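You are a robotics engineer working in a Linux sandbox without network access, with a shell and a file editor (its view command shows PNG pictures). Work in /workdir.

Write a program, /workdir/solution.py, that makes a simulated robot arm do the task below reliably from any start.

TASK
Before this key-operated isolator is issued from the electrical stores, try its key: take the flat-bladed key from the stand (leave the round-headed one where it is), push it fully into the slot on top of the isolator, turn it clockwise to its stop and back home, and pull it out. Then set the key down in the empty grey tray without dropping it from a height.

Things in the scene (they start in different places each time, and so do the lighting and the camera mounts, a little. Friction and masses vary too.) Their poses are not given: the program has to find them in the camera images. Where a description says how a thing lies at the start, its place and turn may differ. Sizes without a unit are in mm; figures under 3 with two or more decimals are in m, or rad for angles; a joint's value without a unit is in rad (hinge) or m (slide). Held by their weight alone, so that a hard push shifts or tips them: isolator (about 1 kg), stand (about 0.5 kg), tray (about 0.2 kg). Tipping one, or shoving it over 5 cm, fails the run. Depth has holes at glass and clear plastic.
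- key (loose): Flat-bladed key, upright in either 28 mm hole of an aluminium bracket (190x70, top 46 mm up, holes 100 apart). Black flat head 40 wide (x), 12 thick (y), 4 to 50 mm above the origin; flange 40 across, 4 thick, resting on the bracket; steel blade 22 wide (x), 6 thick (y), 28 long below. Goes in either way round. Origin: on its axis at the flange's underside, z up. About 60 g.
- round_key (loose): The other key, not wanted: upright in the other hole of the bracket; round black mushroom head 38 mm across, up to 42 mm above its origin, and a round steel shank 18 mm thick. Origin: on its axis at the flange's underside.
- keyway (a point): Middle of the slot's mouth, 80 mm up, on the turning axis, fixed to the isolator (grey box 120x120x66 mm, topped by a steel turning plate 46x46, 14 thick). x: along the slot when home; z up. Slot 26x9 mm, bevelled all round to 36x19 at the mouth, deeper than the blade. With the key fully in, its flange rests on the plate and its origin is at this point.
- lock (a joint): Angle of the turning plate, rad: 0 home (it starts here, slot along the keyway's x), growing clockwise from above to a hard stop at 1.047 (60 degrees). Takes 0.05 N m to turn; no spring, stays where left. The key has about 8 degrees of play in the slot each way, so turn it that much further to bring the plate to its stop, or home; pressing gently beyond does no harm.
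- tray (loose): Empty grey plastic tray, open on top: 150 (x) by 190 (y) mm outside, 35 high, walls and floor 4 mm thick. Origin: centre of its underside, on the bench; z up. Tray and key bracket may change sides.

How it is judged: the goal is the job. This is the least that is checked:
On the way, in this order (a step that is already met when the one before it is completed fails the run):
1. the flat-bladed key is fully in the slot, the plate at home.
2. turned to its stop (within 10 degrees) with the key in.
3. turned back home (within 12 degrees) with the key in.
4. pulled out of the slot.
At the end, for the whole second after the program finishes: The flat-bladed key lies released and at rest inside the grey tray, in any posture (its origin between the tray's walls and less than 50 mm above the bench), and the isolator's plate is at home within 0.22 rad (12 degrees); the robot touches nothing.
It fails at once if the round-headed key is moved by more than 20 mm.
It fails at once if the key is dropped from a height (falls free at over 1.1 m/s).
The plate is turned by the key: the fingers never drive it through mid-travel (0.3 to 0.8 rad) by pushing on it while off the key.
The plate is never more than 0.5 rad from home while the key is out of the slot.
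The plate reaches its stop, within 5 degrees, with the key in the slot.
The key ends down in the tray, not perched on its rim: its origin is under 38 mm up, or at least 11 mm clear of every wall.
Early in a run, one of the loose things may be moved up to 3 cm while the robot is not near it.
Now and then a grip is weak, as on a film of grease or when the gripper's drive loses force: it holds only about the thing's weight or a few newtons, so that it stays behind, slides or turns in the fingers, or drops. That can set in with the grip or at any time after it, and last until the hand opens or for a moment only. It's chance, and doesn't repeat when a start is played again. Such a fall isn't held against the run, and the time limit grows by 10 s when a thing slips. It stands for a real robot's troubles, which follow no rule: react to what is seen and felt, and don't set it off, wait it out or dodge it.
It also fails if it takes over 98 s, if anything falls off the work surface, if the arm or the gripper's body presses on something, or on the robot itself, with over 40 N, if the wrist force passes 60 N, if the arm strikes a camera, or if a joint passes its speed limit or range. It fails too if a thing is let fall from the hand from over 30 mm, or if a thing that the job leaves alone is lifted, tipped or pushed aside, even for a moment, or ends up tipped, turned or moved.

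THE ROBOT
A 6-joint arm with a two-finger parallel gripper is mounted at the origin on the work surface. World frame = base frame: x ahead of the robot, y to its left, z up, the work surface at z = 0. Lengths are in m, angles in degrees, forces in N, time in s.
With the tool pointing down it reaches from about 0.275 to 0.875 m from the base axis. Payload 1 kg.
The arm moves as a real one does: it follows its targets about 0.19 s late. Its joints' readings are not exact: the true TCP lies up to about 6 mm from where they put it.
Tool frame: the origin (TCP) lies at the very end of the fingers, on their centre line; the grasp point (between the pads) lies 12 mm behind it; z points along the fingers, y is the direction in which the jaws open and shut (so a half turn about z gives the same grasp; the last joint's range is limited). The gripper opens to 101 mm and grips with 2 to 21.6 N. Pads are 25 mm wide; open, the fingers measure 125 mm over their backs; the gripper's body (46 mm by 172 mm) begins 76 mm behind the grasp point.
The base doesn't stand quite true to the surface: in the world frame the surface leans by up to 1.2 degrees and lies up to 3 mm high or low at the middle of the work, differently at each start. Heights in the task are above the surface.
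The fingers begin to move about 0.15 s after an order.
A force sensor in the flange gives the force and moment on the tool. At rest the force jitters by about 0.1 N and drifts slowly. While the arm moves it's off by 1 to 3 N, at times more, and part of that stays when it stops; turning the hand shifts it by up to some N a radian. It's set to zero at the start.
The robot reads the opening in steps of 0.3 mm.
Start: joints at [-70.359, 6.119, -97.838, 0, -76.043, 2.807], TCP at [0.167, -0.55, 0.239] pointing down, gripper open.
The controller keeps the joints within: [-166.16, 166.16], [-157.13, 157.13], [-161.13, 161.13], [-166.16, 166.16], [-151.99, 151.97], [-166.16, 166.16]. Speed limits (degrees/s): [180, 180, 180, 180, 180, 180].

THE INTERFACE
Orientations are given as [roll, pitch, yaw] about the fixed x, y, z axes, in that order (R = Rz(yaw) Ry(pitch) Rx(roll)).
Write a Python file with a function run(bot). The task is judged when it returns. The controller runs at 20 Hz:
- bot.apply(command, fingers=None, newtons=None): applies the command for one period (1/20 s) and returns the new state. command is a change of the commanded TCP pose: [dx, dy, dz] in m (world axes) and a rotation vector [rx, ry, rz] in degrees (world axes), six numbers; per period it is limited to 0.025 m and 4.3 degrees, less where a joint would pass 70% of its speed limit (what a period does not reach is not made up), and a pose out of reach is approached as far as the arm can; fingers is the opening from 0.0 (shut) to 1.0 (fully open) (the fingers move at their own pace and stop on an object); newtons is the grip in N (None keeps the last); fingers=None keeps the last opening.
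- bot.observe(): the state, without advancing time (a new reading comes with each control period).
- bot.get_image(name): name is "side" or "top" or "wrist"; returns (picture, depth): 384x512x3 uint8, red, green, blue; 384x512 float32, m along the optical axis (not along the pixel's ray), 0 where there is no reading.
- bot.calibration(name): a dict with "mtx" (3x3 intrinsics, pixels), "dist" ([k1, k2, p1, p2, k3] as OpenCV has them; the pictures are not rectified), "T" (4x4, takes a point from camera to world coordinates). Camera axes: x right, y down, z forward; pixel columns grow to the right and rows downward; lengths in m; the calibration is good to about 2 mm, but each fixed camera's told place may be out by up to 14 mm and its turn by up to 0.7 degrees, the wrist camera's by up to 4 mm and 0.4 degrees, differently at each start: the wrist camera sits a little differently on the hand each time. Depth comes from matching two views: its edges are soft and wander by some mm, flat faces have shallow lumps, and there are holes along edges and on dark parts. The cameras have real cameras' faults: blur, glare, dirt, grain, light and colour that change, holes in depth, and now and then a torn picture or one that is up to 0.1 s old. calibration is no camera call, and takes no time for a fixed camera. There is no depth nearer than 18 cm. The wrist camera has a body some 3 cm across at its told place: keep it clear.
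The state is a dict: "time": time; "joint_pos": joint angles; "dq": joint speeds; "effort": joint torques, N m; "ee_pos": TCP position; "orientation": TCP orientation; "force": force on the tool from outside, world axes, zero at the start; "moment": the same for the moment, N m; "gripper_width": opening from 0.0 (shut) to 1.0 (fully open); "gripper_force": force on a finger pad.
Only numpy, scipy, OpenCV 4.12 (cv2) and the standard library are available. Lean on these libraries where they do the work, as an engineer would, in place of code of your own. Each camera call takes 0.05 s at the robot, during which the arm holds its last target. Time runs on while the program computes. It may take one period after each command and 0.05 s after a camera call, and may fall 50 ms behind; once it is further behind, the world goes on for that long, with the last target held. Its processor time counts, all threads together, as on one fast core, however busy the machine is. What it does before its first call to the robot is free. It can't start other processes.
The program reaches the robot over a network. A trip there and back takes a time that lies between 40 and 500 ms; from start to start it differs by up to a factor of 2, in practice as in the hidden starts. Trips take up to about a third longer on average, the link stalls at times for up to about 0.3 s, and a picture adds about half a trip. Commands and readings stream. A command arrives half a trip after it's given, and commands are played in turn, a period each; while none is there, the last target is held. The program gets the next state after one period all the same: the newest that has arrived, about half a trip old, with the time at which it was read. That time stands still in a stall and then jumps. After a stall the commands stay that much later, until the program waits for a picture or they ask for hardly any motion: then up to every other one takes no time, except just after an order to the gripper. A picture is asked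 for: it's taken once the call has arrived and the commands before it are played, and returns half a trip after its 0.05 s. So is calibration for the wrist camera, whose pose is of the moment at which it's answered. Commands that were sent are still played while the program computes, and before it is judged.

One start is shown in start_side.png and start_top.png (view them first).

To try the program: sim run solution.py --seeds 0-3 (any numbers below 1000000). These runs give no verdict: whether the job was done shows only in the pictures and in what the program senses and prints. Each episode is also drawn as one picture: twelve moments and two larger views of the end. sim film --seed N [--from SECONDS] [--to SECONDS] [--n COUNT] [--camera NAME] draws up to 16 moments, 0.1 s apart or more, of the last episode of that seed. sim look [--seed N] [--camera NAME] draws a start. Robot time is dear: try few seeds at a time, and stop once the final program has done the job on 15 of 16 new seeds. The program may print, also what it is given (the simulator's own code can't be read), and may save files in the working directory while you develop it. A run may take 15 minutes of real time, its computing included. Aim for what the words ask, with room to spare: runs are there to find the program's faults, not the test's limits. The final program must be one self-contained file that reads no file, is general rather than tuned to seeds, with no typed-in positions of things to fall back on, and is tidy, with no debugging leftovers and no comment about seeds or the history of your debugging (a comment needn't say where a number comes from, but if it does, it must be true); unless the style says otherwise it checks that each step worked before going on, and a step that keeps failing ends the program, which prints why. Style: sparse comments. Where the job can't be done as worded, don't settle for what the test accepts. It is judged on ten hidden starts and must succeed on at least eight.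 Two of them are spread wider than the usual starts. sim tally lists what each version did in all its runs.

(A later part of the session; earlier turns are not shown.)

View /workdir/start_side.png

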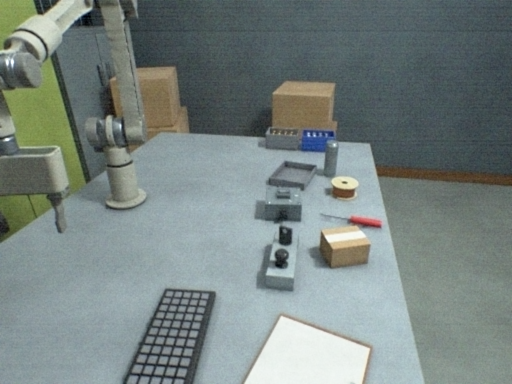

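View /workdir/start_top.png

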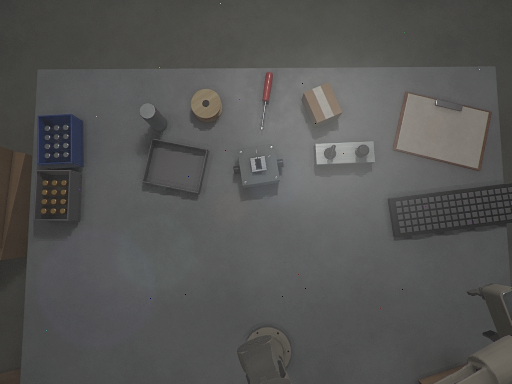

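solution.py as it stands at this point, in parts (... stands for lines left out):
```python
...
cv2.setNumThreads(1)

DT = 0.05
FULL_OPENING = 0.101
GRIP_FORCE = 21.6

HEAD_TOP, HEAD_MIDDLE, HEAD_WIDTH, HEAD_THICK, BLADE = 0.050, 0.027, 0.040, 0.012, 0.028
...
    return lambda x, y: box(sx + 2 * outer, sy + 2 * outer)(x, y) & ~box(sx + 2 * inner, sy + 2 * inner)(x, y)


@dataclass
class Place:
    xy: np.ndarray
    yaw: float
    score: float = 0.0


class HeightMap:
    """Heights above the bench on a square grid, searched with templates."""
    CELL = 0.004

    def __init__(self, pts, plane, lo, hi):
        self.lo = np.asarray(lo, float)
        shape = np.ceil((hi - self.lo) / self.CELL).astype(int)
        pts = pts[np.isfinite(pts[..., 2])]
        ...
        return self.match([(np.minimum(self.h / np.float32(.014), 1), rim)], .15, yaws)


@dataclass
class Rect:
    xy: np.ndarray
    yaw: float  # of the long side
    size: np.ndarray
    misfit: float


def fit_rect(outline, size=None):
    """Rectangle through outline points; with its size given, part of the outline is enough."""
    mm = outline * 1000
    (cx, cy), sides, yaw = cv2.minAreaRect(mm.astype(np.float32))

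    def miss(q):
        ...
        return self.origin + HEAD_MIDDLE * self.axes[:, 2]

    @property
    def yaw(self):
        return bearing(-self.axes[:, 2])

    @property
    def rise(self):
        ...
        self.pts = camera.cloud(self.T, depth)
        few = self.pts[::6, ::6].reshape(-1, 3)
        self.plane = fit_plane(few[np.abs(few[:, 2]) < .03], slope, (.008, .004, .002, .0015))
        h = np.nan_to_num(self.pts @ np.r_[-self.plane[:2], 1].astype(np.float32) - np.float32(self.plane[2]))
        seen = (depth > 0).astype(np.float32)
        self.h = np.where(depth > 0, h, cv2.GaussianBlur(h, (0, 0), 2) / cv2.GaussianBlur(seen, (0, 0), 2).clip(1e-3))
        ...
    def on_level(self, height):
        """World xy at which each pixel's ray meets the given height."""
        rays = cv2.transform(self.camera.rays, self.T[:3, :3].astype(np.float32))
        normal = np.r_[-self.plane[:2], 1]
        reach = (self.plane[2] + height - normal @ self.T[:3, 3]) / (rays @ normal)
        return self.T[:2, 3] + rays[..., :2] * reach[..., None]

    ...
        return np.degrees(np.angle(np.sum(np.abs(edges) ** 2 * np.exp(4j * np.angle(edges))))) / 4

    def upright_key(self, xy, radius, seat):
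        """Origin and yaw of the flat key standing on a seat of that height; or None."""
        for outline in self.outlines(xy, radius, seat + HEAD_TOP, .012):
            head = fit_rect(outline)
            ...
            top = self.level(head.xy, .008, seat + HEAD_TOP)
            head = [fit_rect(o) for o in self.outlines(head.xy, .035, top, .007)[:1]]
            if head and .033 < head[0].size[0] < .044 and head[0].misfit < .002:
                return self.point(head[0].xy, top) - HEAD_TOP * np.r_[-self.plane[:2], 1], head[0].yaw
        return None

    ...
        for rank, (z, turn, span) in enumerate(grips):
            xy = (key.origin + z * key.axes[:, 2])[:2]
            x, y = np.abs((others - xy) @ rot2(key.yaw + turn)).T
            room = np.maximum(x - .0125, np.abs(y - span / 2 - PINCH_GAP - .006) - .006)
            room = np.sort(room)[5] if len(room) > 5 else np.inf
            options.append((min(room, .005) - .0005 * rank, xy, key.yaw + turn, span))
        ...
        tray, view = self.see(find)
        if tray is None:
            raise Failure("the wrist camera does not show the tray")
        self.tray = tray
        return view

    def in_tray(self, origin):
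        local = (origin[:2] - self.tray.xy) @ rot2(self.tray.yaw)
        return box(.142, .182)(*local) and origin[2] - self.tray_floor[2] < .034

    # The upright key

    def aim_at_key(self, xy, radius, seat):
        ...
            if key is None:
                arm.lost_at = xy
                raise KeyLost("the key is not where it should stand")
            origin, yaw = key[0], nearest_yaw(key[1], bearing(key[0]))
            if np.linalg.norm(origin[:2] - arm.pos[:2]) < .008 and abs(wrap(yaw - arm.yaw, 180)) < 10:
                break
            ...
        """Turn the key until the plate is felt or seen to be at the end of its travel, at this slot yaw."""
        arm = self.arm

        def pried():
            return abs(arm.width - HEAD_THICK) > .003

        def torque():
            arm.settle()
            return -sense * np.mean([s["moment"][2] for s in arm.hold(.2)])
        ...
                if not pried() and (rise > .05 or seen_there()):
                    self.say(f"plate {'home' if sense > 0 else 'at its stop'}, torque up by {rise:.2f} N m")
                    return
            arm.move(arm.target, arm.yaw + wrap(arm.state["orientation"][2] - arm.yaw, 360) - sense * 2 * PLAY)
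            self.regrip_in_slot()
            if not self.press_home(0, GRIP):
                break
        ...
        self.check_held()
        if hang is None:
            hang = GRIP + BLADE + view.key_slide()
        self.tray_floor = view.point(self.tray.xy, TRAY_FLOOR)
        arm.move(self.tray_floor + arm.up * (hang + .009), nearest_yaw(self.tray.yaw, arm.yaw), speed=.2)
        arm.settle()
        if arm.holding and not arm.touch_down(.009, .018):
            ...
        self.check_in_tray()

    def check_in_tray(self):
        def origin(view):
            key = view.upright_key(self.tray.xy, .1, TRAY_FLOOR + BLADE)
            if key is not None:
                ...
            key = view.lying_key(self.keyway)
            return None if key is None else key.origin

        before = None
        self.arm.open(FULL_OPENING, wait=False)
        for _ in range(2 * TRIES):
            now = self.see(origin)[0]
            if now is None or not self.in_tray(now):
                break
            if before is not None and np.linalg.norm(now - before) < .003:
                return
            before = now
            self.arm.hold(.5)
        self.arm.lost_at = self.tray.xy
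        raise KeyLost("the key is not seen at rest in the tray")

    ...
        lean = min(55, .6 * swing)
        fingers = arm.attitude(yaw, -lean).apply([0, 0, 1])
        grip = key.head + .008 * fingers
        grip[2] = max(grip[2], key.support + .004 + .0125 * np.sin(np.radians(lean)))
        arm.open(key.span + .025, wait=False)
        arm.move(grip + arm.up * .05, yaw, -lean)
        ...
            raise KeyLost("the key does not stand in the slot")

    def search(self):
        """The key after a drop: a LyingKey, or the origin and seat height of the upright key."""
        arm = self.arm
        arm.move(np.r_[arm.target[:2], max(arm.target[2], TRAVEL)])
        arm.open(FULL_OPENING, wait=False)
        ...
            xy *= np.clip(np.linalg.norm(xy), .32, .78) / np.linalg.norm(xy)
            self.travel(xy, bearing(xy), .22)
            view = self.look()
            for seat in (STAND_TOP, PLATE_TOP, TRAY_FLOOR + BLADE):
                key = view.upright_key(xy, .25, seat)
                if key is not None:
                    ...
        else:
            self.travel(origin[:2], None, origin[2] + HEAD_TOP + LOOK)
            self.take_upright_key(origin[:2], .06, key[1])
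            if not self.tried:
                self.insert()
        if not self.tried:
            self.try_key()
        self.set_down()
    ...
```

```bash
cd /workdir; cat > edit.py <<'E'
s=open('solution.py').read()
def between(a,b,new):
    global s
    i=s.index(a);j=s.index(b,i) if b else len(s);s=s[:i]+new+s[j:]
def rep(a,b):
    global s
    assert s.count(a)==1,a
    s=s.replace(a,b)
rep('''@dataclass
class LyingKey:''','''@dataclass
class UprightKey:
    origin: np.ndarray
    yaw: float
    seat: float  # height of its origin above the bench

    @property
    def ends(self):
        return self.origin[None]


@dataclass
class LyingKey:''')
rep('''    @property
    def yaw(self):
        return bearing(-self''','''    @property
    def ends(self):
        return self.origin + np.outer([HEAD_TOP, -BLADE], self.axes[:, 2])

    @property
    def yaw(self):
        return bearing(-self''')
rep('"""Origin and yaw of the flat key standing on a seat of that height; or None."""','"""The flat key standing on a seat of that height; or None."""')
rep("return self.point(head[0].xy, top) - HEAD_TOP * np.r_[-self.plane[:2], 1], head[0].yaw","return UprightKey(self.point(head[0].xy, top) - HEAD_TOP * self.normal, head[0].yaw, seat)")
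rep("        h = np.nan_to_num(self.pts @ np.r_[-self.plane[:2], 1].astype(np.float32) - np.float32(self.plane[2]))","        self.normal = np.r_[-self.plane[:2], 1]\n        h = np.nan_to_num(self.pts @ self.normal - self.plane[2]).astype(np.float32)")
rep('''        normal = np.r_[-self.plane[:2], 1]
        reach = (self.plane[2] + height - normal @ self.T[:3, 3]) / (rays @ normal)''','''        reach = (self.plane[2] + height - self.normal @ self.T[:3, 3]) / (rays @ self.normal)''')
rep("origin, yaw = key[0], nearest_yaw(key[1], bearing(key[0]))","origin, yaw = key.origin, nearest_yaw(key.yaw, bearing(key.origin))")
between("    def in_tray","    # The upright key",'''    def in_tray(self, key):
        between_walls = box(.144, .184)(*((key.ends[:, :2] - self.tray.xy) @ rot2(self.tray.yaw)).T)
        return between_walls.all() and key.origin[2] - self.tray_floor[2] < BLADE + .004

''')
rep('''        self.tray = tray
        return view''','''        self.tray, self.tray_floor = tray, view.point(tray.xy, TRAY_FLOOR)
        return view''')
rep('''        self.tray_floor = view.point(self.tray.xy, TRAY_FLOOR)
''','')
between("        def origin(view):","        self.arm.lost_at = self.tray.xy",'''        before = None
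        self.arm.open(FULL_OPENING, wait=False)
        for _ in range(2 * TRIES):
            key = self.see(lambda v: v.upright_key(self.tray.xy, .1, TRAY_FLOOR + BLADE) or v.lying_key(self.keyway))[0]
            if key is None or not self.in_tray(key):
                break
            if before is not None and np.linalg.norm(key.origin - before.origin) < .003:
                return
            before = key
            self.arm.hold(.5)
''')
rep('''        """The key after a drop: a LyingKey, or the origin and seat height of the upright key."""\n''','')
between("            for seat in (STAND_TOP, PLATE_TOP, TRAY","        if not self.tried:\n            self.try_key()",'''            standing = (view.upright_key(xy, .25, seat) for seat in (STAND_TOP, PLATE_TOP, TRAY_FLOOR + BLADE))
            key = next(filter(None, standing), None) or view.lying_key(self.keyway)
            if key:
                return key
        raise Failure("the dropped key cannot be found")

    def recover(self):
        """Finish the job from wherever the key has ended up."""
        key = self.search()
        lying = isinstance(key, LyingKey)
        self.say(f"key found {'lying' if lying else 'upright'} at {key.origin.round(3)}")
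        if self.tried and np.linalg.norm(key.origin[:2] - self.tray.xy) < .13:
            self.see_tray()
            if self.in_tray(key):
                return self.check_in_tray()
        if lying and self.tried:
            return self.set_down(self.pick_up_lying_key(key)[1])
        if lying:
            self.stand_key_in_slot(key)
            self.grip_key_in_slot()
        elif key.seat == PLATE_TOP and not self.tried:
            self.grip_key_in_slot()
        else:
            self.travel(key.origin[:2], nearest_yaw(key.yaw, bearing(key.origin)))
            self.take_upright_key(key.origin[:2], .06, key.seat)
            if not self.tried:
                self.insert()
''')
between("        def pried():","        def torque",'''        def weak():
            return abs(arm.width - HEAD_THICK) > .001 or not arm.firm

''')
s=s.replace("pried","weak")
rep('''            arm.move(arm.target, arm.yaw + wrap(arm.state["orientation"][2] - arm.yaw, 360) - sense * 2 * PLAY)
''','''            lag = PLAY + np.degrees(max(arm.width - HEAD_THICK, 0) / PAD_WIDTH)
            slot = arm.yaw + wrap(arm.state["orientation"][2] - arm.yaw, 360) - sense * lag
            arm.move(arm.target, np.clip(slot, self.slot_yaw - STOP, self.slot_yaw))
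''')
rep("FULL_OPENING = 0.101\n","FULL_OPENING, PAD_WIDTH = 0.101, 0.025\n")
s=s.replace("x - .0125,","x - PAD_WIDTH / 2,").replace(".0125 * np.sin","PAD_WIDTH / 2 * np.sin")
open('solution.py','w').write(s)
E
python3 edit.py; cat -n solution.py | sed -n '195,560p'
```

```bash
cd /workdir; cat -n solution.py | sed -n '560,1100p'; awk 'length>120{print FILENAME": "FNR}' solution.py
```

```text
   195	    sides = fit.x[3:] / 1000 if size is None else np.full(2, size)
   196	    yaw = fit.x[2] + (90 if sides[0] < sides[1] else 0)
   197	    return Rect(fit.x[:2] / 1000, wrap(yaw, 180), np.sort(sides)[::-1], np.percentile(np.abs(fit.fun), 80) / 1000)
   198	
   199	
   200	@dataclass
   201	class UprightKey:
   202	    origin: np.ndarray
   203	    yaw: float
   204	    seat: float  # height of its origin above the bench
   205	
   206	    @property
   207	    def ends(self):
   208	        return self.origin[None]
   209	
   210	
   211	@dataclass
   212	class LyingKey:
   213	    origin: np.ndarray
   214	    axes: np.ndarray
   215	    support: float  # world z of what it lies on
   216	    misfit: float
   217	
   218	    @property
   219	    def head(self):
   220	        return self.origin + HEAD_MIDDLE * self.axes[:, 2]
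   221	
   222	    @property
   223	    def ends(self):
   224	        return self.origin + np.outer([HEAD_TOP, -BLADE], self.axes[:, 2])
   225	
   226	    @property
   227	    def yaw(self):
   228	        return bearing(-self.axes[:, 2])
   229	
   230	    @property
   231	    def rise(self):
   232	        """Elevation of the blade."""
   233	        return np.degrees(np.arcsin(-self.axes[2, 2]))
   234	
   235	    @property
   236	    def on_edge(self):
   237	        return abs(self.axes[2, 0]) > abs(self.axes[2, 1])
   238	
   239	    @property
   240	    def span(self):
   241	        return HEAD_THICK if self.on_edge else HEAD_WIDTH
   242	
   243	
   244	def key_distance(p):
   245	    """Signed distance to the key's surface, for points in the key's frame."""
   246	    x, y, z = p.T
   247	    parts = ([np.abs(x) - HEAD_WIDTH / 2, np.abs(y) - HEAD_THICK / 2, np.abs(z - HEAD_MIDDLE) - .023],
   248	             [np.abs(x) - .011, np.abs(y) - .003, np.abs(z + BLADE / 2) - BLADE / 2],
   249	             [np.hypot(x, y) - .02, np.abs(z - .002) - .002])
   250	    return np.min([np.linalg.norm(np.maximum(q, 0), axis=0) + np.minimum(np.max(q, 0), 0) for q in parts], 0)
   251	
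   252	
   253	def fit_key(pts, centre, yaw):
   254	    """Misfit, origin and axes of the key's shape in the points, tried from each way in which it can lie."""
   255	    fits = []
   256	    for turn in (0, 180):
   257	        for rise, roll in ((16, 90), (-31, 90), (0, 0)):
   258	            guess = Rotation.from_euler("ZYZ", [yaw + turn, -90 - rise, roll], degrees=True)
   259	
   260	            def pose(q):
   261	                axes = (Rotation.from_rotvec(q[3:] / 30) * guess).as_matrix()
   262	                return centre - .011 * guess.apply([0, 0, 1]) + q[:3] / 1000, axes
   263	
   264	            def miss(q):
   265	                origin, axes = pose(q)
   266	                return np.r_[key_distance((pts - origin) @ axes) * 1000, q / 5]
   267	
   268	            fit = least_squares(miss, np.zeros(6), loss="soft_l1", max_nfev=12)
   269	            fits.append((np.abs(fit.fun[:-6]).mean() / 1000, *pose(fit.x)))
   270	    return min(fits, key=lambda fit: fit[0])
   271	
   272	
   273	class View:
   274	    """A wrist picture, with each pixel's height above the bench."""
   275	
   276	    def __init__(self, camera, hand, eye, slope, rgb, depth):
   277	        self.camera, self.hand, self.T, self.rgb, self.depth = camera, hand, hand @ eye, rgb, depth
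   278	        self.pts = camera.cloud(self.T, depth)
   279	        few = self.pts[::6, ::6].reshape(-1, 3)
   280	        self.plane = fit_plane(few[np.abs(few[:, 2]) < .03], slope, (.008, .004, .002, .0015))
   281	        self.normal = np.r_[-self.plane[:2], 1]
   282	        h = np.nan_to_num(self.pts @ self.normal - self.plane[2]).astype(np.float32)
   283	        seen = (depth > 0).astype(np.float32)
   284	        self.h = np.where(depth > 0, h, cv2.GaussianBlur(h, (0, 0), 2) / cv2.GaussianBlur(seen, (0, 0), 2).clip(1e-3))
   285	        holes = cv2.morphologyEx((depth <= 0).astype(np.uint8), cv2.MORPH_OPEN, square(9))
   286	        labels = cv2.connectedComponents(holes)[1]
   287	        self.blind = np.isin(labels, labels[-12:]).astype(np.uint8) & holes  # the hand is too near for depth
   288	
   289	    def point(self, xy, height):
   290	        return np.concatenate([xy, (xy @ self.plane[:2] + self.plane[2] + height)[..., None]], -1)
   291	
   292	    def on_level(self, height):
   293	        """World xy at which each pixel's ray meets the given height."""
   294	        rays = cv2.transform(self.camera.rays, self.T[:3, :3].astype(np.float32))
   295	        reach = (self.plane[2] + height - self.normal @ self.T[:3, 3]) / (rays @ self.normal)
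   296	        return self.T[:2, 3] + rays[..., :2] * reach[..., None]
   297	
   298	    def level(self, xy, radius, height):
   299	        """Measured height of the face near xy that should be at the given height."""
   300	        h = self.h[::2, ::2][np.linalg.norm(self.pts[::2, ::2, :2] - xy, axis=-1) < radius]
   301	        h = h[np.abs(h - height) < .006]
   302	        return float(np.median(h)) if len(h) > 8 else height
   303	
   304	    def outlines(self, xy, radius, height, below):
   305	        """Visible outlines of the faces at that height around xy, largest first."""
   306	        flat = self.on_level(height)
   307	        mask = (self.h > height - below) & (np.linalg.norm(flat - xy, axis=-1) < radius) & (self.blind == 0)
   308	        mask = cv2.morphologyEx(mask.astype(np.uint8), cv2.MORPH_CLOSE, square(3))
   309	        hidden = cv2.dilate(self.blind, square(13)) > 0
   310	        found = []
   311	        for contour in sorted(cv2.findContours(mask, cv2.RETR_EXTERNAL, cv2.CHAIN_APPROX_NONE)[0],
   312	                              key=cv2.contourArea, reverse=True):
   313	            u, v = contour[:, 0].T
   314	            keep = ~hidden[v, u]
   315	            if keep.sum() > 40:
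   316	                found.append(flat[v[keep], u[keep]])
   317	        return found
   318	
   319	    def height_map(self, xy, radius):
   320	        return HeightMap(self.pts[::2, ::2], self.plane, xy - radius, xy + radius)
   321	
   322	    def isolator_body(self, xy):
   323	        """The keyway's position and the box's yaw (to within a quarter turn); or None."""
   324	        top = self.level(xy, .05, BOX_TOP)
   325	        for outline in self.outlines(xy, .135, top, .005)[:1]:
   326	            body = fit_rect(outline, .1175)
   327	            if body.misfit < .003:
   328	                return self.point(body.xy, top + PLATE_TOP - BOX_TOP), body.yaw
   329	        return None
   330	
   331	    def isolator(self, xy):
   332	        """The keyway's position, the slot's yaw when home, and the plate's turn from home; or None."""
   333	        body = self.isolator_body(xy)
   334	        if body is None:
   335	            return None
   336	        xy, body_yaw = body[0][:2], body[1]
   337	        top = self.level(xy, .022, PLATE_TOP)
   338	        plate = [fit_rect(o, .0452) for o in self.outlines(xy, .04, top, .004)[:1]]
   339	        if not plate or plate[0].misfit > .002 or np.linalg.norm(plate[0].xy - xy) > .004:
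   340	            return None
   341	        centre = (xy + plate[0].xy) / 2
   342	        sunk = ((self.h < top - .003) & (self.blind == 0)).astype(np.float32)
   343	        strip = np.stack(np.meshgrid(np.r_[-15:-9, 10:16], np.r_[-2:3]), -1) / 1000
   344	        slot = max((plate[0].yaw, plate[0].yaw + 90),
   345	                   key=lambda yaw: self.camera.sample(self.T, sunk, self.point(centre + strip @ rot2(yaw).T, top)).mean())
   346	        turn = wrap(body_yaw - slot + 15, 90) - 15
   347	        return self.point(centre, top), slot + turn, turn
   348	
   349	    def plate_yaw(self, keyway):
   350	        """Direction of the plate's edges (to within a quarter turn) where they show in front of the seated key."""
   351	        grid = np.stack(np.mgrid[-70:71, -70:71], -1) * .0005
   352	        grey = cv2.cvtColor(self.rgb, cv2.COLOR_RGB2GRAY).astype(np.float32)
   353	        plan = self.camera.sample(self.T, grey, keyway + np.pad(grid, ((0, 0), (0, 0), (0, 1))))
   354	        gx, gy = np.gradient(cv2.GaussianBlur(np.log(plan + 10), (0, 0), 1.5))
   355	        radius, ahead = np.linalg.norm(grid, axis=-1), grid @ self.hand[:2, 0]
   356	        edges = (gx + 1j * gy)[(radius > .0225) & (radius < .033) & (ahead > .01)]
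   357	        return np.degrees(np.angle(np.sum(np.abs(edges) ** 2 * np.exp(4j * np.angle(edges))))) / 4
   358	
   359	    def upright_key(self, xy, radius, seat):
   360	        """The flat key standing on a seat of that height; or None."""
   361	        for outline in self.outlines(xy, radius, seat + HEAD_TOP, .012):
   362	            head = fit_rect(outline)
   363	            if not (.03 < head.size[0] < .05 and .006 < head.size[1] < .02):
   364	                continue
   365	            ridge = self.h[np.linalg.norm(self.pts[..., :2] - head.xy, axis=-1) < .01]
   366	            if len(ridge) < 10 or abs(np.percentile(ridge, 85) - seat - HEAD_TOP) > .006:
   367	                continue
   368	            top = self.level(head.xy, .008, seat + HEAD_TOP)
   369	            head = [fit_rect(o) for o in self.outlines(head.xy, .035, top, .007)[:1]]
   370	            if head and .033 < head[0].size[0] < .044 and head[0].misfit < .002:
   371	                return UprightKey(self.point(head[0].xy, top) - HEAD_TOP * self.normal, head[0].yaw, seat)
   372	        return None
   373	
   374	    def lying_key(self, keyway):
   375	        """The key lying on the bench, in the tray, or on the stand or the isolator; or None."""
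   376	        pixel = (self.T[2, 3] - self.h) / self.camera.mtx[0, 0]
   377	        flat = np.hypot(*np.gradient(cv2.GaussianBlur(self.h, (0, 0), 1))) < .9 * pixel
   378	        crest = (self.h > cv2.dilate(self.h, square(5)) - .006) & (self.depth > 0)
   379	        cut_off = cv2.dilate(np.pad(self.blind[1:-1, 1:-1], 1, constant_values=1), square(11)) > 0
   380	        plate = (np.linalg.norm(self.on_level(PLATE_TOP) - keyway[:2], axis=-1) < .04) & (self.h < PLATE_TOP + .003)
   381	        found = []
   382	        for support in (0, STAND_TOP, BOX_TOP):
   383	            tall = cv2.dilate((self.h > support + .0445).astype(np.uint8), square(9)) > 0
   384	            raised = (self.h > support + .009) & ~tall & ~plate & (self.blind == 0)
   385	            # The flat faces alone part the key from a wall that it touches.
   386	            for mask, gap in ((raised, 1), (raised & flat, 25)):
   387	                mask = cv2.morphologyEx(mask.astype(np.uint8), cv2.MORPH_OPEN, square(5))
   388	                count, labels, stats, _ = cv2.connectedComponentsWithStats(
   389	                    cv2.morphologyEx(mask, cv2.MORPH_CLOSE, square(gap)))
   390	                for label in range(1, count):
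   391	                    if 400 < stats[label, cv2.CC_STAT_AREA] < 9000:
   392	                        blob = (labels == label) & (mask > 0)
   393	                        if not cut_off[blob].any():
   394	                            found += self.keys_in(self.pts[blob & crest].astype(float), support)
   395	        return min(found, key=lambda key: key.misfit, default=None)
   396	
   397	    def keys_in(self, pts, support):
   398	        if len(pts) < 100:
   399	            return []
   400	        yaw = bearing(np.linalg.eigh(np.cov(pts[:, :2].T))[1][:, 1])
   401	        local = pts[:, :2] @ rot2(yaw)
   402	        length, width = np.ptp(local, axis=0)
   403	        if not (.06 < length < .088 and .024 < width < .05):
   404	            return []
   405	        centre = self.point(rot2(yaw) @ (local.min(0) + local.max(0)) / 2, support + .02)
   406	        misfit, origin, axes = fit_key(pts[::len(pts) // 250 + 1], centre, yaw)
   407	        if misfit > .0012 or abs(axes[2, 2]) > .75:
   408	            return []
   409	        return [LyingKey(origin, axes, self.point(origin[:2], support)[2], misfit)]
   410	
   411	    def pinch(self, key):
   412	        """Place, hand yaw and span of the grip from above that leaves the fingers most room; or None."""
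   413	        pts = self.pts[self.depth > 0]
   414	        pts = pts[(np.linalg.norm(pts[:, :2] - key.origin[:2], axis=1) < .12) & (pts[:, 2] > key.support + .008)]
   415	        along, across = ((pts[:, :2] - key.origin[:2]) @ rot2(key.yaw)).T
   416	        others = pts[(np.abs(along + .011) > .044) | (np.abs(across) > .025) | (pts[:, 2] > key.support + .044), :2]
   417	        grips = [(HEAD_MIDDLE, 0, key.span), (.038, 0, key.span), (-.018, 0, .006 if key.on_edge else .022),
   418	                 (.011, 90, HEAD_TOP + BLADE)]
   419	        options = []
   420	        for rank, (z, turn, span) in enumerate(grips):
   421	            xy = (key.origin + z * key.axes[:, 2])[:2]
   422	            x, y = np.abs((others - xy) @ rot2(key.yaw + turn)).T
   423	            room = np.maximum(x - PAD_WIDTH / 2, np.abs(y - span / 2 - PINCH_GAP - .006) - .006)
   424	            room = np.sort(room)[5] if len(room) > 5 else np.inf
   425	            options.append((min(room, .005) - .0005 * rank, xy, key.yaw + turn, span))
   426	        room, *grip = max(options, key=lambda option: option[0])
   427	        return grip if room > -.002 else None
   428	
   429	    def key_slide(self):
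   430	        """How far the held key hangs too low, from the outline of its head's rear top corner."""
   431	        z = GRIP - HEAD_TOP
   432	        near = (self.depth < .2).astype(np.float32)
   433	        x = np.arange(.02, -.035, -.0004)
   434	        points = np.stack(np.broadcast_arrays(x, np.linspace(-.002, .002, 5)[:, None], z), -1)
   435	        covered = self.camera.sample(self.T, near, points @ self.hand[:3, :3].T + self.hand[:3, 3]).mean(0)
   436	        edge = x[np.argmax(np.cumsum(covered - .5))]
   437	        eye = (self.T[:3, 3] - self.hand[:3, 3]) @ self.hand[:3, :3]
   438	        return (z - eye[2]) * ((eye[0] + HEAD_WIDTH / 2) / (eye[0] - edge) - 1)
   439	
   440	
   441	# ---------------------------------------------------------------- moving
   442	
   443	class Arm:
   444	    def __init__(self, bot):
   445	        self.bot = bot
   446	        self.state = bot.observe()
   447	        self.lean = Rotation.identity()
   448	        self.holding, self.lost_at = False, None
   449	        self.sync()
   450	        self.yaw, self.pitch = self.state["orientation"][2], 0.0
   451	
   452	    @property
   453	    def up(self):
   454	        return self.lean.apply([0, 0, 1])
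   455	
   456	    @property
   457	    def pos(self):
   458	        return self.state["ee_pos"]
   459	
   460	    @property
   461	    def rot(self):
   462	        return Rotation.from_euler("xyz", self.state["orientation"], degrees=True)
   463	
   464	    @property
   465	    def pose(self):
   466	        T = np.eye(4)
   467	        T[:3, :3], T[:3, 3] = self.rot.as_matrix(), self.pos
   468	        return T
   469	
   470	    @property
   471	    def width(self):
   472	        return self.state["gripper_width"] * FULL_OPENING
   473	
   474	    @property
   475	    def push(self):
   476	        return self.state["force"] @ self.up
   477	
   478	    @property
   479	    def firm(self):
   480	        return self.state["gripper_force"] > .9 * GRIP_FORCE
   481	
   482	    def sync(self):
   483	        """Take the measured pose for the commanded one; valid at rest and touching nothing."""
   484	        self.target, self.target_rot = self.pos.copy(), self.rot
   485	
   486	    def attitude(self, yaw, pitch):
   487	        return self.lean * Rotation.from_euler("xyz", [180, pitch, yaw], degrees=True)
   488	
   489	    def step(self, target, rot, **gripper):
   490	        turn = (rot * self.target_rot.inv()).as_rotvec(degrees=True)
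   491	        self.state = self.bot.apply(np.r_[target - self.target, turn], **gripper)
   492	        self.target, self.target_rot = np.array(target), rot
   493	        if self.holding and self.width < HEAD_THICK / 3:
   494	            self.holding, self.lost_at = False, self.pos.copy()
   495	
   496	    def hold(self, seconds, **gripper):
   497	        states = []
   498	        for _ in range(round(seconds / DT)):
   499	            self.step(self.target, self.target_rot, **gripper)
   500	            states.append(self.state)
   501	        return states
   502	
   503	    def move(self, target, yaw=None, pitch=None, speed=.35, spin=75, unless=lambda: False):
   504	        start, angles = self.target, np.array([self.yaw, self.pitch])
   505	        sweep = np.array([self.yaw if yaw is None else yaw, self.pitch if pitch is None else pitch]) - angles
   506	        residual = (self.target_rot * self.attitude(*angles).inv()).as_rotvec()
   507	        length, angle = np.linalg.norm(target - start), np.linalg.norm(sweep)
   508	        seconds = max(1.5 * length / speed, 1.5 * angle / spin, np.sqrt(6 * length / 1.2), np.sqrt(6 * angle / 400), .15)
   509	        for t in np.linspace(0, 1, int(seconds / DT) + 2)[1:]:
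   510	            s = t * t * (3 - 2 * t)
   511	            self.yaw, self.pitch = angles + s * sweep
   512	            self.step(start + s * (target - start),
   513	                      Rotation.from_rotvec((1 - s) * residual) * self.attitude(self.yaw, self.pitch))
   514	            if unless():
   515	                return
   516	
   517	    def settle(self):
   518	        """Wait until the arm has arrived, or has come to rest short of its target."""
   519	        began = moving = self.state["time"]
   520	        while self.state["time"] - began < 4:
   521	            self.hold(DT)
   522	            if np.abs(self.state["dq"]).max() > .7:
   523	                moving = self.state["time"]
   524	                continue
   525	            off = np.degrees((self.rot * self.target_rot.inv()).magnitude())
   526	            arrived = np.linalg.norm(self.pos - self.target) < .0012 and off < .5
   527	            if arrived or self.state["time"] - moving > .3 and self.state["time"] - began > .9:
   528	                return
   529	
   530	    def lower(self, distance, speed, limit):
   531	        """Go down until the force has grown by the limit; returns the force's starting level."""
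   532	        free = np.mean([s["force"] @ self.up for s in self.hold(.15)])
   533	        steps = max(1, int(np.ceil(distance / speed / DT)))
   534	        for _ in range(steps):
   535	            if self.push - free > limit:
   536	                break
   537	            self.step(self.target - self.up * distance / steps, self.target_rot)
   538	        self.settle()
   539	        return free
   540	
   541	    def touch_down(self, gap, extra):
   542	        """Close the expected gap, and up to the extra distance, until contact; then take the load off."""
   543	        free = self.lower(gap + .0015, .014, 2)
   544	        for _ in range(round(extra / .003)):
   545	            if self.push - free > 1.2:
   546	                break
   547	            self.lower(.003, .014, 2)
   548	        touched = self.push - free > 1.2
   549	        if touched:
   550	            self.move(self.target + self.up * ((self.pos - self.target) @ self.up + .001))
   551	            self.hold(.4)
   552	        return touched
   553	
   554	    def open(self, width, wait=True):
   555	        self.holding = False
   556	        self.hold(DT, fingers=width / FULL_OPENING)
   557	        for _ in range(50 if wait else 0):
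   558	            if abs(self.width - width) < .004:
   559	                break
   560	            self.hold(DT)
```

```text
   560	            self.hold(DT)
   561	
   562	    def close_on(self, span, tolerance=.003):
   563	        """Shut the fingers; true if they stop on something of that width."""
   564	        start, widths = self.width, {}
   565	        for _ in range(50):
   566	            self.hold(DT, fingers=0.0, newtons=GRIP_FORCE)
   567	            widths[self.state["time"]] = self.width
   568	            if self.width < start - .002 and len(widths) > 4 and np.ptp(list(widths.values())[-4:]) < .0005:
   569	                break
   570	        self.holding = self.width > HEAD_THICK / 3
   571	        return self.holding and abs(self.width - span) < tolerance
   572	
   573	
   574	# ---------------------------------------------------------------- the job
   575	
   576	class Job:
   577	    def __init__(self, bot):
   578	        self.bot, self.arm = bot, Arm(bot)
   579	        self.slope = np.zeros(2)
   580	        self.camera = self.eye = self.map = None
   581	        self.isolator = self.stand = self.tray = self.tray_floor = self.keyway = self.slot_yaw = None
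   582	        self.tried = False
   583	
   584	    def say(self, text):
   585	        print(f"{self.arm.state['time']:5.1f} s: {text}")
   586	
   587	    def look(self):
   588	        self.arm.settle()
   589	        rgb, depth = self.bot.get_image("wrist")
   590	        self.arm.hold(DT)
   591	        return View(self.camera, self.arm.pose, self.eye, self.slope, rgb, depth)
   592	
   593	    def see(self, measure, tries=TRIES):
   594	        """The measurement from the first picture that yields one, with that picture."""
   595	        for _ in range(tries):
   596	            view = self.look()
   597	            found = measure(view)
   598	            if found is not None:
   599	                break
   600	        return found, view
   601	
   602	    def travel(self, xy, yaw=None, height=TRAVEL, pitch=0.0):
   603	        arm = self.arm
   604	        clear = np.clip(self.map.highest(arm.target[:2], xy, .06) + .06, TRAVEL, .25)
   605	        if arm.target[2] < clear - .02:
   606	            arm.move(np.r_[arm.target[:2], clear])
   607	        arm.move(np.r_[xy, max(clear, height)], yaw, pitch)
   608	        if height < clear - .02:
   609	            arm.move(np.r_[xy, height])
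   610	
   611	    def check_held(self):
   612	        if not self.arm.holding:
   613	            raise KeyLost("the key has dropped")
   614	
   615	    # Finding things
   616	
   617	    def survey(self):
   618	        cal = self.bot.calibration("top")
   619	        camera = Camera(cal)
   620	        for _ in range(TRIES):
   621	            depths = np.array([self.bot.get_image("top")[1] for _ in range(2)])
   622	            pts = camera.cloud(cal["T"], depths.sum(0) / (depths > 0).sum(0).clip(1).astype(np.float32))
   623	            few = pts[::4, ::4].reshape(-1, 3)
   624	            few = few[(few[:, 0] > .15) & (few[:, 0] < .75) & (np.abs(few[:, 1]) < .5)]
   625	            self.map = HeightMap(pts, fit_plane(few, self.slope, (.03, .015, .008, .005)), (.1, -.6), (.88, .6))
   626	            self.isolator, self.stand, self.tray = self.map.find_isolator(), self.map.find_stand(), self.map.find_tray()
   627	            if self.isolator.score > .8 and self.stand.score > 1 and self.tray.score > .25:
   628	                return
   629	        raise Failure("the top camera does not show the isolator, the stand and the tray")
   630	
   631	    def see_isolator(self):
   632	        """Update the keyway and the slot's yaw; returns the plate's turn from home, and the picture."""
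   633	        arm = self.arm
   634	        for _ in range(TRIES + 1):
   635	            view, xy = self.look(), self.isolator.xy
   636	            body = view.isolator_body(xy) or view.isolator_body(view.height_map(xy, .18).find_isolator().xy)
   637	            if body is None:
   638	                continue
   639	            xy = self.isolator.xy = body[0][:2]
   640	            found = view.isolator(xy)
   641	            if found and (not arm.holding or np.linalg.norm(xy - arm.pos[:2]) < .01):
   642	                self.keyway, yaw, turn = found
   643	                self.slot_yaw = nearest_yaw(yaw, bearing(xy) + 15)
   644	                return turn, view
   645	            arm.move(np.r_[xy, arm.target[2]])
   646	        if arm.lost_at is not None:
   647	            self.check_held()
   648	        raise Failure("the wrist camera does not show the isolator's plate")
   649	
   650	    def inspect_isolator(self):
   651	        """Two looks at different hand yaws give the keyway and the camera's true offset on the hand."""
   652	        arm, looks = self.arm, []
   653	        yaws = (self.isolator.yaw - 75, self.isolator.yaw)
   654	        arm.move(np.r_[self.isolator.xy, TRAVEL], yaws[0], speed=.45)
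   655	        arm.settle()
   656	        arm.sync()
   657	        cal = self.bot.calibration("wrist")
   658	        arm.hold(DT)
   659	        self.camera, self.eye = Camera(cal), np.linalg.inv(arm.pose) @ cal["T"]
   660	        for i in range(TRIES + 1):
   661	            if i:
   662	                arm.move(np.r_[self.isolator.xy, TRAVEL], yaws[i % 2])
   663	            view = self.see_isolator()[1]
   664	            looks.append((self.keyway[:2].copy(), view.hand[:2, :2], view.plane[:2]))
   665	            if not i:
   666	                continue
   667	            (xy1, axes1, slope1), (xy2, axes2, slope2) = looks[-2:]
   668	            offset = np.linalg.solve(axes1 - axes2, xy1 - xy2)
   669	            if np.linalg.norm(offset) < .0065:
   670	                self.eye[:2, 3] -= offset
   671	                self.keyway[:2] -= axes2 @ offset
   672	                self.slope = (slope1 + slope2) / 2
   673	                arm.lean = Rotation.from_rotvec([self.slope[1], -self.slope[0], 0])
   674	                return
   675	        raise Failure("the looks at the isolator disagree")
   676	
   677	    def see_tray(self):
   678	        def find(view):
   679	            tray = view.height_map(self.tray.xy, .18).find_tray(self.tray.yaw + np.arange(-24, 25, 4))
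   680	            return tray if tray.score > .22 else None
   681	
   682	        self.travel(self.tray.xy, nearest_yaw(self.tray.yaw, bearing(self.tray.xy)))
   683	        tray, view = self.see(find)
   684	        if tray is None:
   685	            raise Failure("the wrist camera does not show the tray")
   686	        self.tray, self.tray_floor = tray, view.point(tray.xy, TRAY_FLOOR)
   687	        return view
   688	
   689	    def in_tray(self, key):
   690	        between_walls = box(.144, .184)(*((key.ends[:, :2] - self.tray.xy) @ rot2(self.tray.yaw)).T)
   691	        return between_walls.all() and key.origin[2] - self.tray_floor[2] < BLADE + .004
   692	
   693	    # The upright key
   694	
   695	    def aim_at_key(self, xy, radius, seat):
   696	        """Origin and yaw of the upright key, measured from straight above it."""
   697	        arm = self.arm
   698	        for _ in range(TRIES):
   699	            key = self.see(lambda v: v.upright_key(xy, radius, seat))[0]
   700	            if key is None:
   701	                arm.lost_at = xy
   702	                raise KeyLost("the key is not where it should stand")
   703	            origin, yaw = key.origin, nearest_yaw(key.yaw, bearing(key.origin))
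   704	            if np.linalg.norm(origin[:2] - arm.pos[:2]) < .008 and abs(wrap(yaw - arm.yaw, 180)) < 10:
   705	                break
   706	            arm.move(origin + arm.up * (HEAD_TOP + LOOK), yaw)
   707	            xy, radius = origin[:2], .06
   708	        return origin, nearest_yaw(yaw, arm.yaw)
   709	
   710	    def grip_head(self, origin, yaw):
   711	        arm = self.arm
   712	        arm.open(.04, wait=False)
   713	        arm.move(origin + arm.up * (HEAD_TOP + .01), yaw)
   714	        arm.lower(HEAD_TOP + .01 - GRIP, .05, 8)
   715	        return (arm.pos - origin) @ arm.up < GRIP + .005 and arm.close_on(HEAD_THICK)
   716	
   717	    def test_lift(self, origin):
   718	        """Raise the key a little; if it has not come along firmly, set it back and let go."""
   719	        arm = self.arm
   720	        arm.move(origin + arm.up * (GRIP + TEST_LIFT), speed=.06)
   721	        slide = self.look().key_slide()
   722	        if arm.holding and slide < MAX_SLIDE and arm.firm:
   723	            return True
   724	        self.say(f"weak grip ({arm.state['gripper_force']:.1f} N, slid {slide * 1000:.0f} mm), gripping again")
   725	        if arm.holding:
   726	            arm.lower(max(TEST_LIFT - max(slide, 0), 0) + .002, .025, 4)
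   727	        arm.open(.04)
   728	        return False
   729	
   730	    def take_upright_key(self, xy, radius, seat):
   731	        arm = self.arm
   732	        for _ in range(TRIES + 1):
   733	            origin, yaw = self.aim_at_key(xy, radius, seat)
   734	            if self.grip_head(origin, yaw) and self.test_lift(origin):
   735	                return
   736	            arm.open(.04)
   737	            arm.move(origin + arm.up * (HEAD_TOP + LOOK))
   738	            xy, radius = origin[:2], .06
   739	        raise Failure("the key cannot be gripped firmly")
   740	
   741	    # The lock
   742	
   743	    def regrip_in_slot(self):
   744	        arm = self.arm
   745	        self.say("gripping the key again in the slot")
   746	        arm.open(.045)
   747	        arm.move(self.keyway + arm.up * GRIP, speed=.05)
   748	        arm.settle()
   749	        if not arm.close_on(HEAD_THICK):
   750	            arm.lost_at = self.keyway
   751	            raise KeyLost("the key's head is not between the fingers")
   752	
   753	    def press_home(self, gap, seated):
   754	        """Push the key down until its flange is felt on the plate, and end up gripping it well."""
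   755	        arm = self.arm
   756	        for _ in range(TRIES):
   757	            free = arm.lower(gap + .003, .016, 9)
   758	            for _ in range(4):
   759	                if arm.push - free > 2:
   760	                    break
   761	                arm.lower(.003, .016, 6)
   762	            self.check_held()
   763	            height, force = (arm.pos - self.keyway) @ arm.up, arm.push - free
   764	            self.say(f"key pressed in with {force:.1f} N, fingertips {height * 1000:.1f} mm above the plate")
   765	            if height > seated + .012:
   766	                return False
   767	            if abs(height - GRIP) < .004 and force > 2 and arm.firm:
   768	                return True
   769	            self.regrip_in_slot()
   770	            gap, seated = 0, GRIP
   771	        return False
   772	
   773	    def insert(self):
   774	        arm = self.arm
   775	        for _ in range(TRIES):
   776	            self.travel(self.keyway[:2], self.slot_yaw)
   777	            self.check_held()
   778	            seated = GRIP + max(self.see_isolator()[1].key_slide(), 0)
   779	            self.check_held()
   780	            arm.move(self.keyway + arm.up * (seated + BLADE + .006), self.slot_yaw, speed=.12)
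   781	            arm.settle()
   782	            self.check_held()
   783	            if self.press_home(BLADE + .006, seated):
   784	                return
   785	        raise Failure("the key does not go fully into the slot")
   786	
   787	    def turn_to_end(self, end, sense):
   788	        """Turn the key until the plate is felt or seen to be at the end of its travel, at this slot yaw."""
   789	        arm = self.arm
   790	
   791	        def weak():
   792	            return abs(arm.width - HEAD_THICK) > .001 or not arm.firm
   793	
   794	        def torque():
   795	            arm.settle()
   796	            return -sense * np.mean([s["moment"][2] for s in arm.hold(.2)])
   797	
   798	        def seen_there():
   799	            return -2 < sense * wrap(self.look().plate_yaw(self.keyway) - end, 90) < 10
   800	
   801	        for _ in range(TRIES):
   802	            arm.move(arm.target, end + sense * (PLAY - 4), spin=55, unless=weak)
   803	            running = None if weak() else torque()
   804	            for beyond in (2.5, 4.5, 7):
   805	                if weak():
   806	                    break
   807	                arm.move(arm.target, end + sense * (PLAY + beyond), spin=20)
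   808	                rise = torque() - running
   809	                if not weak() and (rise > .05 or seen_there()):
   810	                    self.say(f"plate {'home' if sense > 0 else 'at its stop'}, torque up by {rise:.2f} N m")
   811	                    return
   812	            lag = PLAY + np.degrees(max(arm.width - HEAD_THICK, 0) / PAD_WIDTH)
   813	            slot = arm.yaw + wrap(arm.state["orientation"][2] - arm.yaw, 360) - sense * lag
   814	            arm.move(arm.target, np.clip(slot, self.slot_yaw - STOP, self.slot_yaw))
   815	            self.regrip_in_slot()
   816	            if not self.press_home(0, GRIP):
   817	                break
   818	        raise Failure("the plate does not reach the end of its travel")
   819	
   820	    def try_key(self):
   821	        """With the key pressed home: to the stop, back, and out."""
   822	        arm = self.arm
   823	        for attempt in range(TRIES):
   824	            if attempt:
   825	                self.insert()
   826	            self.turn_to_end(self.slot_yaw - STOP, -1)
   827	            self.turn_to_end(self.slot_yaw, 1)
   828	            arm.move(arm.target, self.slot_yaw)
   829	            self.tried = True
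   830	            if not self.test_lift(self.keyway):
   831	                arm.move(self.keyway + arm.up * (HEAD_TOP + LOOK))
   832	                self.take_upright_key(self.keyway[:2], .06, PLATE_TOP)
   833	            arm.move(np.r_[self.keyway[:2], TRAVEL], speed=.2)
   834	            turn = self.see_isolator()[0]
   835	            self.say(f"key pulled out, plate {turn:.1f} degrees from home")
   836	            self.tried = turn < 7
   837	            self.check_held()
   838	            if self.tried:
   839	                return
   840	        raise Failure("the plate does not stay at home")
   841	
   842	    # The tray
   843	
   844	    def set_down(self, hang=None):
   845	        """Lower the key, which hangs this far below the fingertips (if upright, as seen), onto the tray's floor."""
   846	        arm = self.arm
   847	        view = self.see_tray()
   848	        self.check_held()
   849	        if hang is None:
   850	            hang = GRIP + BLADE + view.key_slide()
   851	        arm.move(self.tray_floor + arm.up * (hang + .009), nearest_yaw(self.tray.yaw, arm.yaw), speed=.2)
   852	        arm.settle()
   853	        if arm.holding and not arm.touch_down(.009, .018):
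   854	            self.say("the key gives way in the fingers on the tray's floor")
   855	        arm.open(min(arm.width + .03, FULL_OPENING))
   856	        arm.move(np.r_[self.tray.xy, TRAVEL], speed=.2)
   857	        self.check_in_tray()
   858	
   859	    def check_in_tray(self):
   860	        before = None
   861	        self.arm.open(FULL_OPENING, wait=False)
   862	        for _ in range(2 * TRIES):
   863	            key = self.see(lambda v: v.upright_key(self.tray.xy, .1, TRAY_FLOOR + BLADE) or v.lying_key(self.keyway))[0]
   864	            if key is None or not self.in_tray(key):
   865	                break
   866	            if before is not None and np.linalg.norm(key.origin - before.origin) < .003:
   867	                return
   868	            before = key
   869	            self.arm.hold(.5)
   870	        self.arm.lost_at = self.tray.xy
   871	        raise KeyLost("the key is not seen at rest in the tray")
   872	
   873	    # A dropped key
   874	
   875	    def pick_up_lying_key(self, key):
   876	        """Grip it from straight above; returns it as last seen, and the fingertips' height above its support."""
   877	        arm = self.arm
   878	        self.travel(key.head[:2], nearest_yaw(key.yaw, bearing(key.head)), key.support + .16)
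   879	        closer, view = self.see(lambda v: v.lying_key(self.keyway))
   880	        key = closer or key
   881	        pinch = view.pinch(key)
   882	        if pinch is None:
   883	            raise Failure("there is no room for the fingers at the dropped key")
   884	        xy, yaw, span = pinch
   885	        arm.open(span + 2 * PINCH_GAP, wait=False)
   886	        if abs(wrap(yaw - arm.yaw, 180)) > 20:
   887	            arm.move(np.r_[xy, arm.target[2]], nearest_yaw(yaw, bearing(xy)))
   888	        arm.move(np.r_[xy, key.support + .055], nearest_yaw(yaw, arm.yaw))
   889	        arm.settle()
   890	        arm.lower(.051, .025, 3)
   891	        arm.lost_at = key.head
   892	        if arm.pos[2] > key.support + .015:
   893	            arm.move(arm.target + arm.up * .06)
   894	            raise KeyLost("the fingers met something on the way down")
   895	        arm.move(arm.target + arm.up * max((arm.pos - arm.target) @ arm.up, 0))
   896	        if not arm.close_on(span, .006):
   897	            raise KeyLost("the fingers missed the dropped key")
   898	        return key, arm.pos[2] - key.support
   899	
   900	    def clear_spot(self, side):
   901	        """Place and yaw on the bench, near the isolator, with room for the hand leaning over the key's head."""
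   902	        radii, bearings = (a.ravel() for a in np.meshgrid(np.arange(.35, .6, .02), np.arange(-60, 61, 4)))
   903	        spots = np.array([r * heading(b) for r, b in zip(radii, bearings)])
   904	        yaws = bearings + side * 65
   905	        behind = np.array([heading(yaw) for yaw in yaws])
   906	        room = np.min([self.map.clearance(spots - back * behind) + spare
   907	                       for back, spare in ((0, .04), (.08, 0), (.16, 0))], 0)
   908	        best = np.argmax(np.minimum(room, .13) - .02 * np.linalg.norm(spots - self.keyway[:2], axis=1))
   909	        return spots[best], yaws[best]
   910	
   911	    def stand_key_in_slot(self, key):
   912	        """Lay the key on clear bench, grip it with the hand leaning one way, and lean the other way over the slot."""
   913	        arm = self.arm
   914	        side = -1 if self.slot_yaw > bearing(self.keyway) else 1
   915	        spot, yaw = self.clear_spot(side)
   916	        key, hang = self.pick_up_lying_key(key)
   917	        self.travel(spot, bearing(spot) + wrap(arm.yaw + yaw - key.yaw - bearing(spot), 360))
   918	        self.check_held()
   919	        bench = self.keyway[2] - PLATE_TOP + (spot - self.keyway[:2]) @ self.slope
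   920	        arm.move(np.r_[spot, bench + hang + .01], speed=.25)
   921	        arm.settle()
   922	        arm.touch_down(.01, .012)
   923	        arm.open(min(arm.width + .02, FULL_OPENING))
   924	        arm.move(np.r_[spot, bench + .07])
   925	        arm.open(FULL_OPENING, wait=False)
   926	        arm.move(np.r_[spot, bench + .15], yaw)
   927	        key = self.see(lambda v: v.lying_key(self.keyway))[0]
   928	        arm.lost_at = spot
   929	        if key is None or abs(wrap(key.yaw - yaw, 360)) > 25:
   930	            raise KeyLost("the key does not lie as it was laid")
   931	
   932	        yaw, swing = yaw + wrap(key.yaw - yaw, 360), 90 + key.rise
   933	        lean = min(55, .6 * swing)
   934	        fingers = arm.attitude(yaw, -lean).apply([0, 0, 1])
   935	        grip = key.head + .008 * fingers
   936	        grip[2] = max(grip[2], key.support + .004 + PAD_WIDTH / 2 * np.sin(np.radians(lean)))
   937	        arm.open(key.span + .025, wait=False)
   938	        arm.move(grip + arm.up * .05, yaw, -lean)
   939	        arm.move(grip + arm.up * .01, speed=.1)
   940	        arm.lower(.01, .02, 3)
   941	        if not arm.close_on(key.span):
   942	            raise KeyLost("the fingers missed the dropped key")
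   943	        origin = arm.rot.inv().apply(key.origin - arm.pos) * [1, 0, 1]
   944	
   945	        yaw = nearest_yaw(self.slot_yaw + (0 if key.on_edge else 90), bearing(self.keyway) + side * 10)
   946	        seated = self.keyway - arm.attitude(yaw, swing - lean).apply(origin)
   947	        self.travel(seated[:2], yaw, seated[2] + .075, swing - lean)
   948	        for shift in (0, .005, -.005, .01, -.01):
   949	            arm.move(seated + np.r_[shift * heading(yaw), BLADE + .008], speed=.1)
   950	            arm.settle()
   951	            self.check_held()
   952	            arm.lower(BLADE + .006, .018, 5)
   953	            self.check_held()
   954	            if (arm.pos - seated) @ arm.up < BLADE / 2:
   955	                arm.open(key.span + .025)
   956	                arm.move(arm.target + arm.up * .06)
   957	                return
   958	            arm.move(arm.target + arm.up * (BLADE + .008 - (arm.target - seated) @ arm.up), speed=.1)
   959	        raise Failure("the picked-up key does not find the slot")
   960	
   961	    def grip_key_in_slot(self):
   962	        self.travel(self.keyway[:2], self.slot_yaw)
   963	        body = self.see(lambda v: v.isolator_body(self.keyway[:2]))[0]
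   964	        if body is None:
   965	            raise Failure("the wrist camera does not show the isolator")
   966	        self.keyway, self.isolator.xy = body[0], body[0][:2]
   967	        self.slot_yaw += wrap(body[1] - self.slot_yaw, 90)
   968	        if not (self.grip_head(self.keyway, self.slot_yaw) and self.press_home(0, GRIP)):
   969	            self.arm.lost_at = self.keyway
   970	            raise KeyLost("the key does not stand in the slot")
   971	
   972	    def search(self):
   973	        arm = self.arm
   974	        arm.move(np.r_[arm.target[:2], max(arm.target[2], TRAVEL)])
   975	        arm.open(FULL_OPENING, wait=False)
   976	        centre = arm.lost_at[:2].copy()
   977	        for offset in ((0, 0), (.14, 0), (0, .2), (-.14, 0), (0, -.2)):
   978	            xy = centre + rot2(bearing(centre)) @ offset
   979	            xy *= np.clip(np.linalg.norm(xy), .32, .78) / np.linalg.norm(xy)
   980	            self.travel(xy, bearing(xy), .22)
   981	            view = self.look()
   982	            standing = (view.upright_key(xy, .25, seat) for seat in (STAND_TOP, PLATE_TOP, TRAY_FLOOR + BLADE))
   983	            key = next(filter(None, standing), None) or view.lying_key(self.keyway)
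   984	            if key:
   985	                return key
   986	        raise Failure("the dropped key cannot be found")
   987	
   988	    def recover(self):
   989	        """Finish the job from wherever the key has ended up."""
   990	        key = self.search()
   991	        lying = isinstance(key, LyingKey)
   992	        self.say(f"key found {'lying' if lying else 'upright'} at {key.origin.round(3)}")
   993	        if self.tried and np.linalg.norm(key.origin[:2] - self.tray.xy) < .13:
   994	            self.see_tray()
   995	            if self.in_tray(key):
   996	                return self.check_in_tray()
   997	        if lying and self.tried:
   998	            return self.set_down(self.pick_up_lying_key(key)[1])
   999	        if lying:
  1000	            self.stand_key_in_slot(key)
  1001	            self.grip_key_in_slot()
  1002	        elif key.seat == PLATE_TOP and not self.tried:
  1003	            self.grip_key_in_slot()
  1004	        else:
  1005	            self.travel(key.origin[:2], nearest_yaw(key.yaw, bearing(key.origin)))
  1006	            self.take_upright_key(key.origin[:2], .06, key.seat)
  1007	            if not self.tried:
  1008	                self.insert()
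  1009	        if not self.tried:
  1010	            self.try_key()
  1011	        self.set_down()
  1012	
  1013	    def from_stand(self):
  1014	        self.travel(self.stand.xy, nearest_yaw(self.stand.yaw, bearing(self.stand.xy)), .19)
  1015	        self.take_upright_key(self.stand.xy, .14, STAND_TOP)
  1016	        self.insert()
  1017	        self.try_key()
  1018	        self.set_down()
  1019	
  1020	    def do(self):
  1021	        self.survey()
  1022	        self.inspect_isolator()
  1023	        for attempt in (self.from_stand, *TRIES * [self.recover]):
  1024	            try:
  1025	                attempt()
  1026	                self.say("the key is tried and rests in the tray")
  1027	                return
  1028	            except KeyLost as why:
  1029	                self.say(why)
  1030	        raise Failure("the key keeps getting lost")
  1031	
  1032	
  1033	def run(bot):
  1034	    job = Job(bot)
  1035	    try:
  1036	        job.do()
  1037	    except Failure as why:
  1038	        job.say(f"giving up: {why}")
solution.py: 345
solution.py: 508
```

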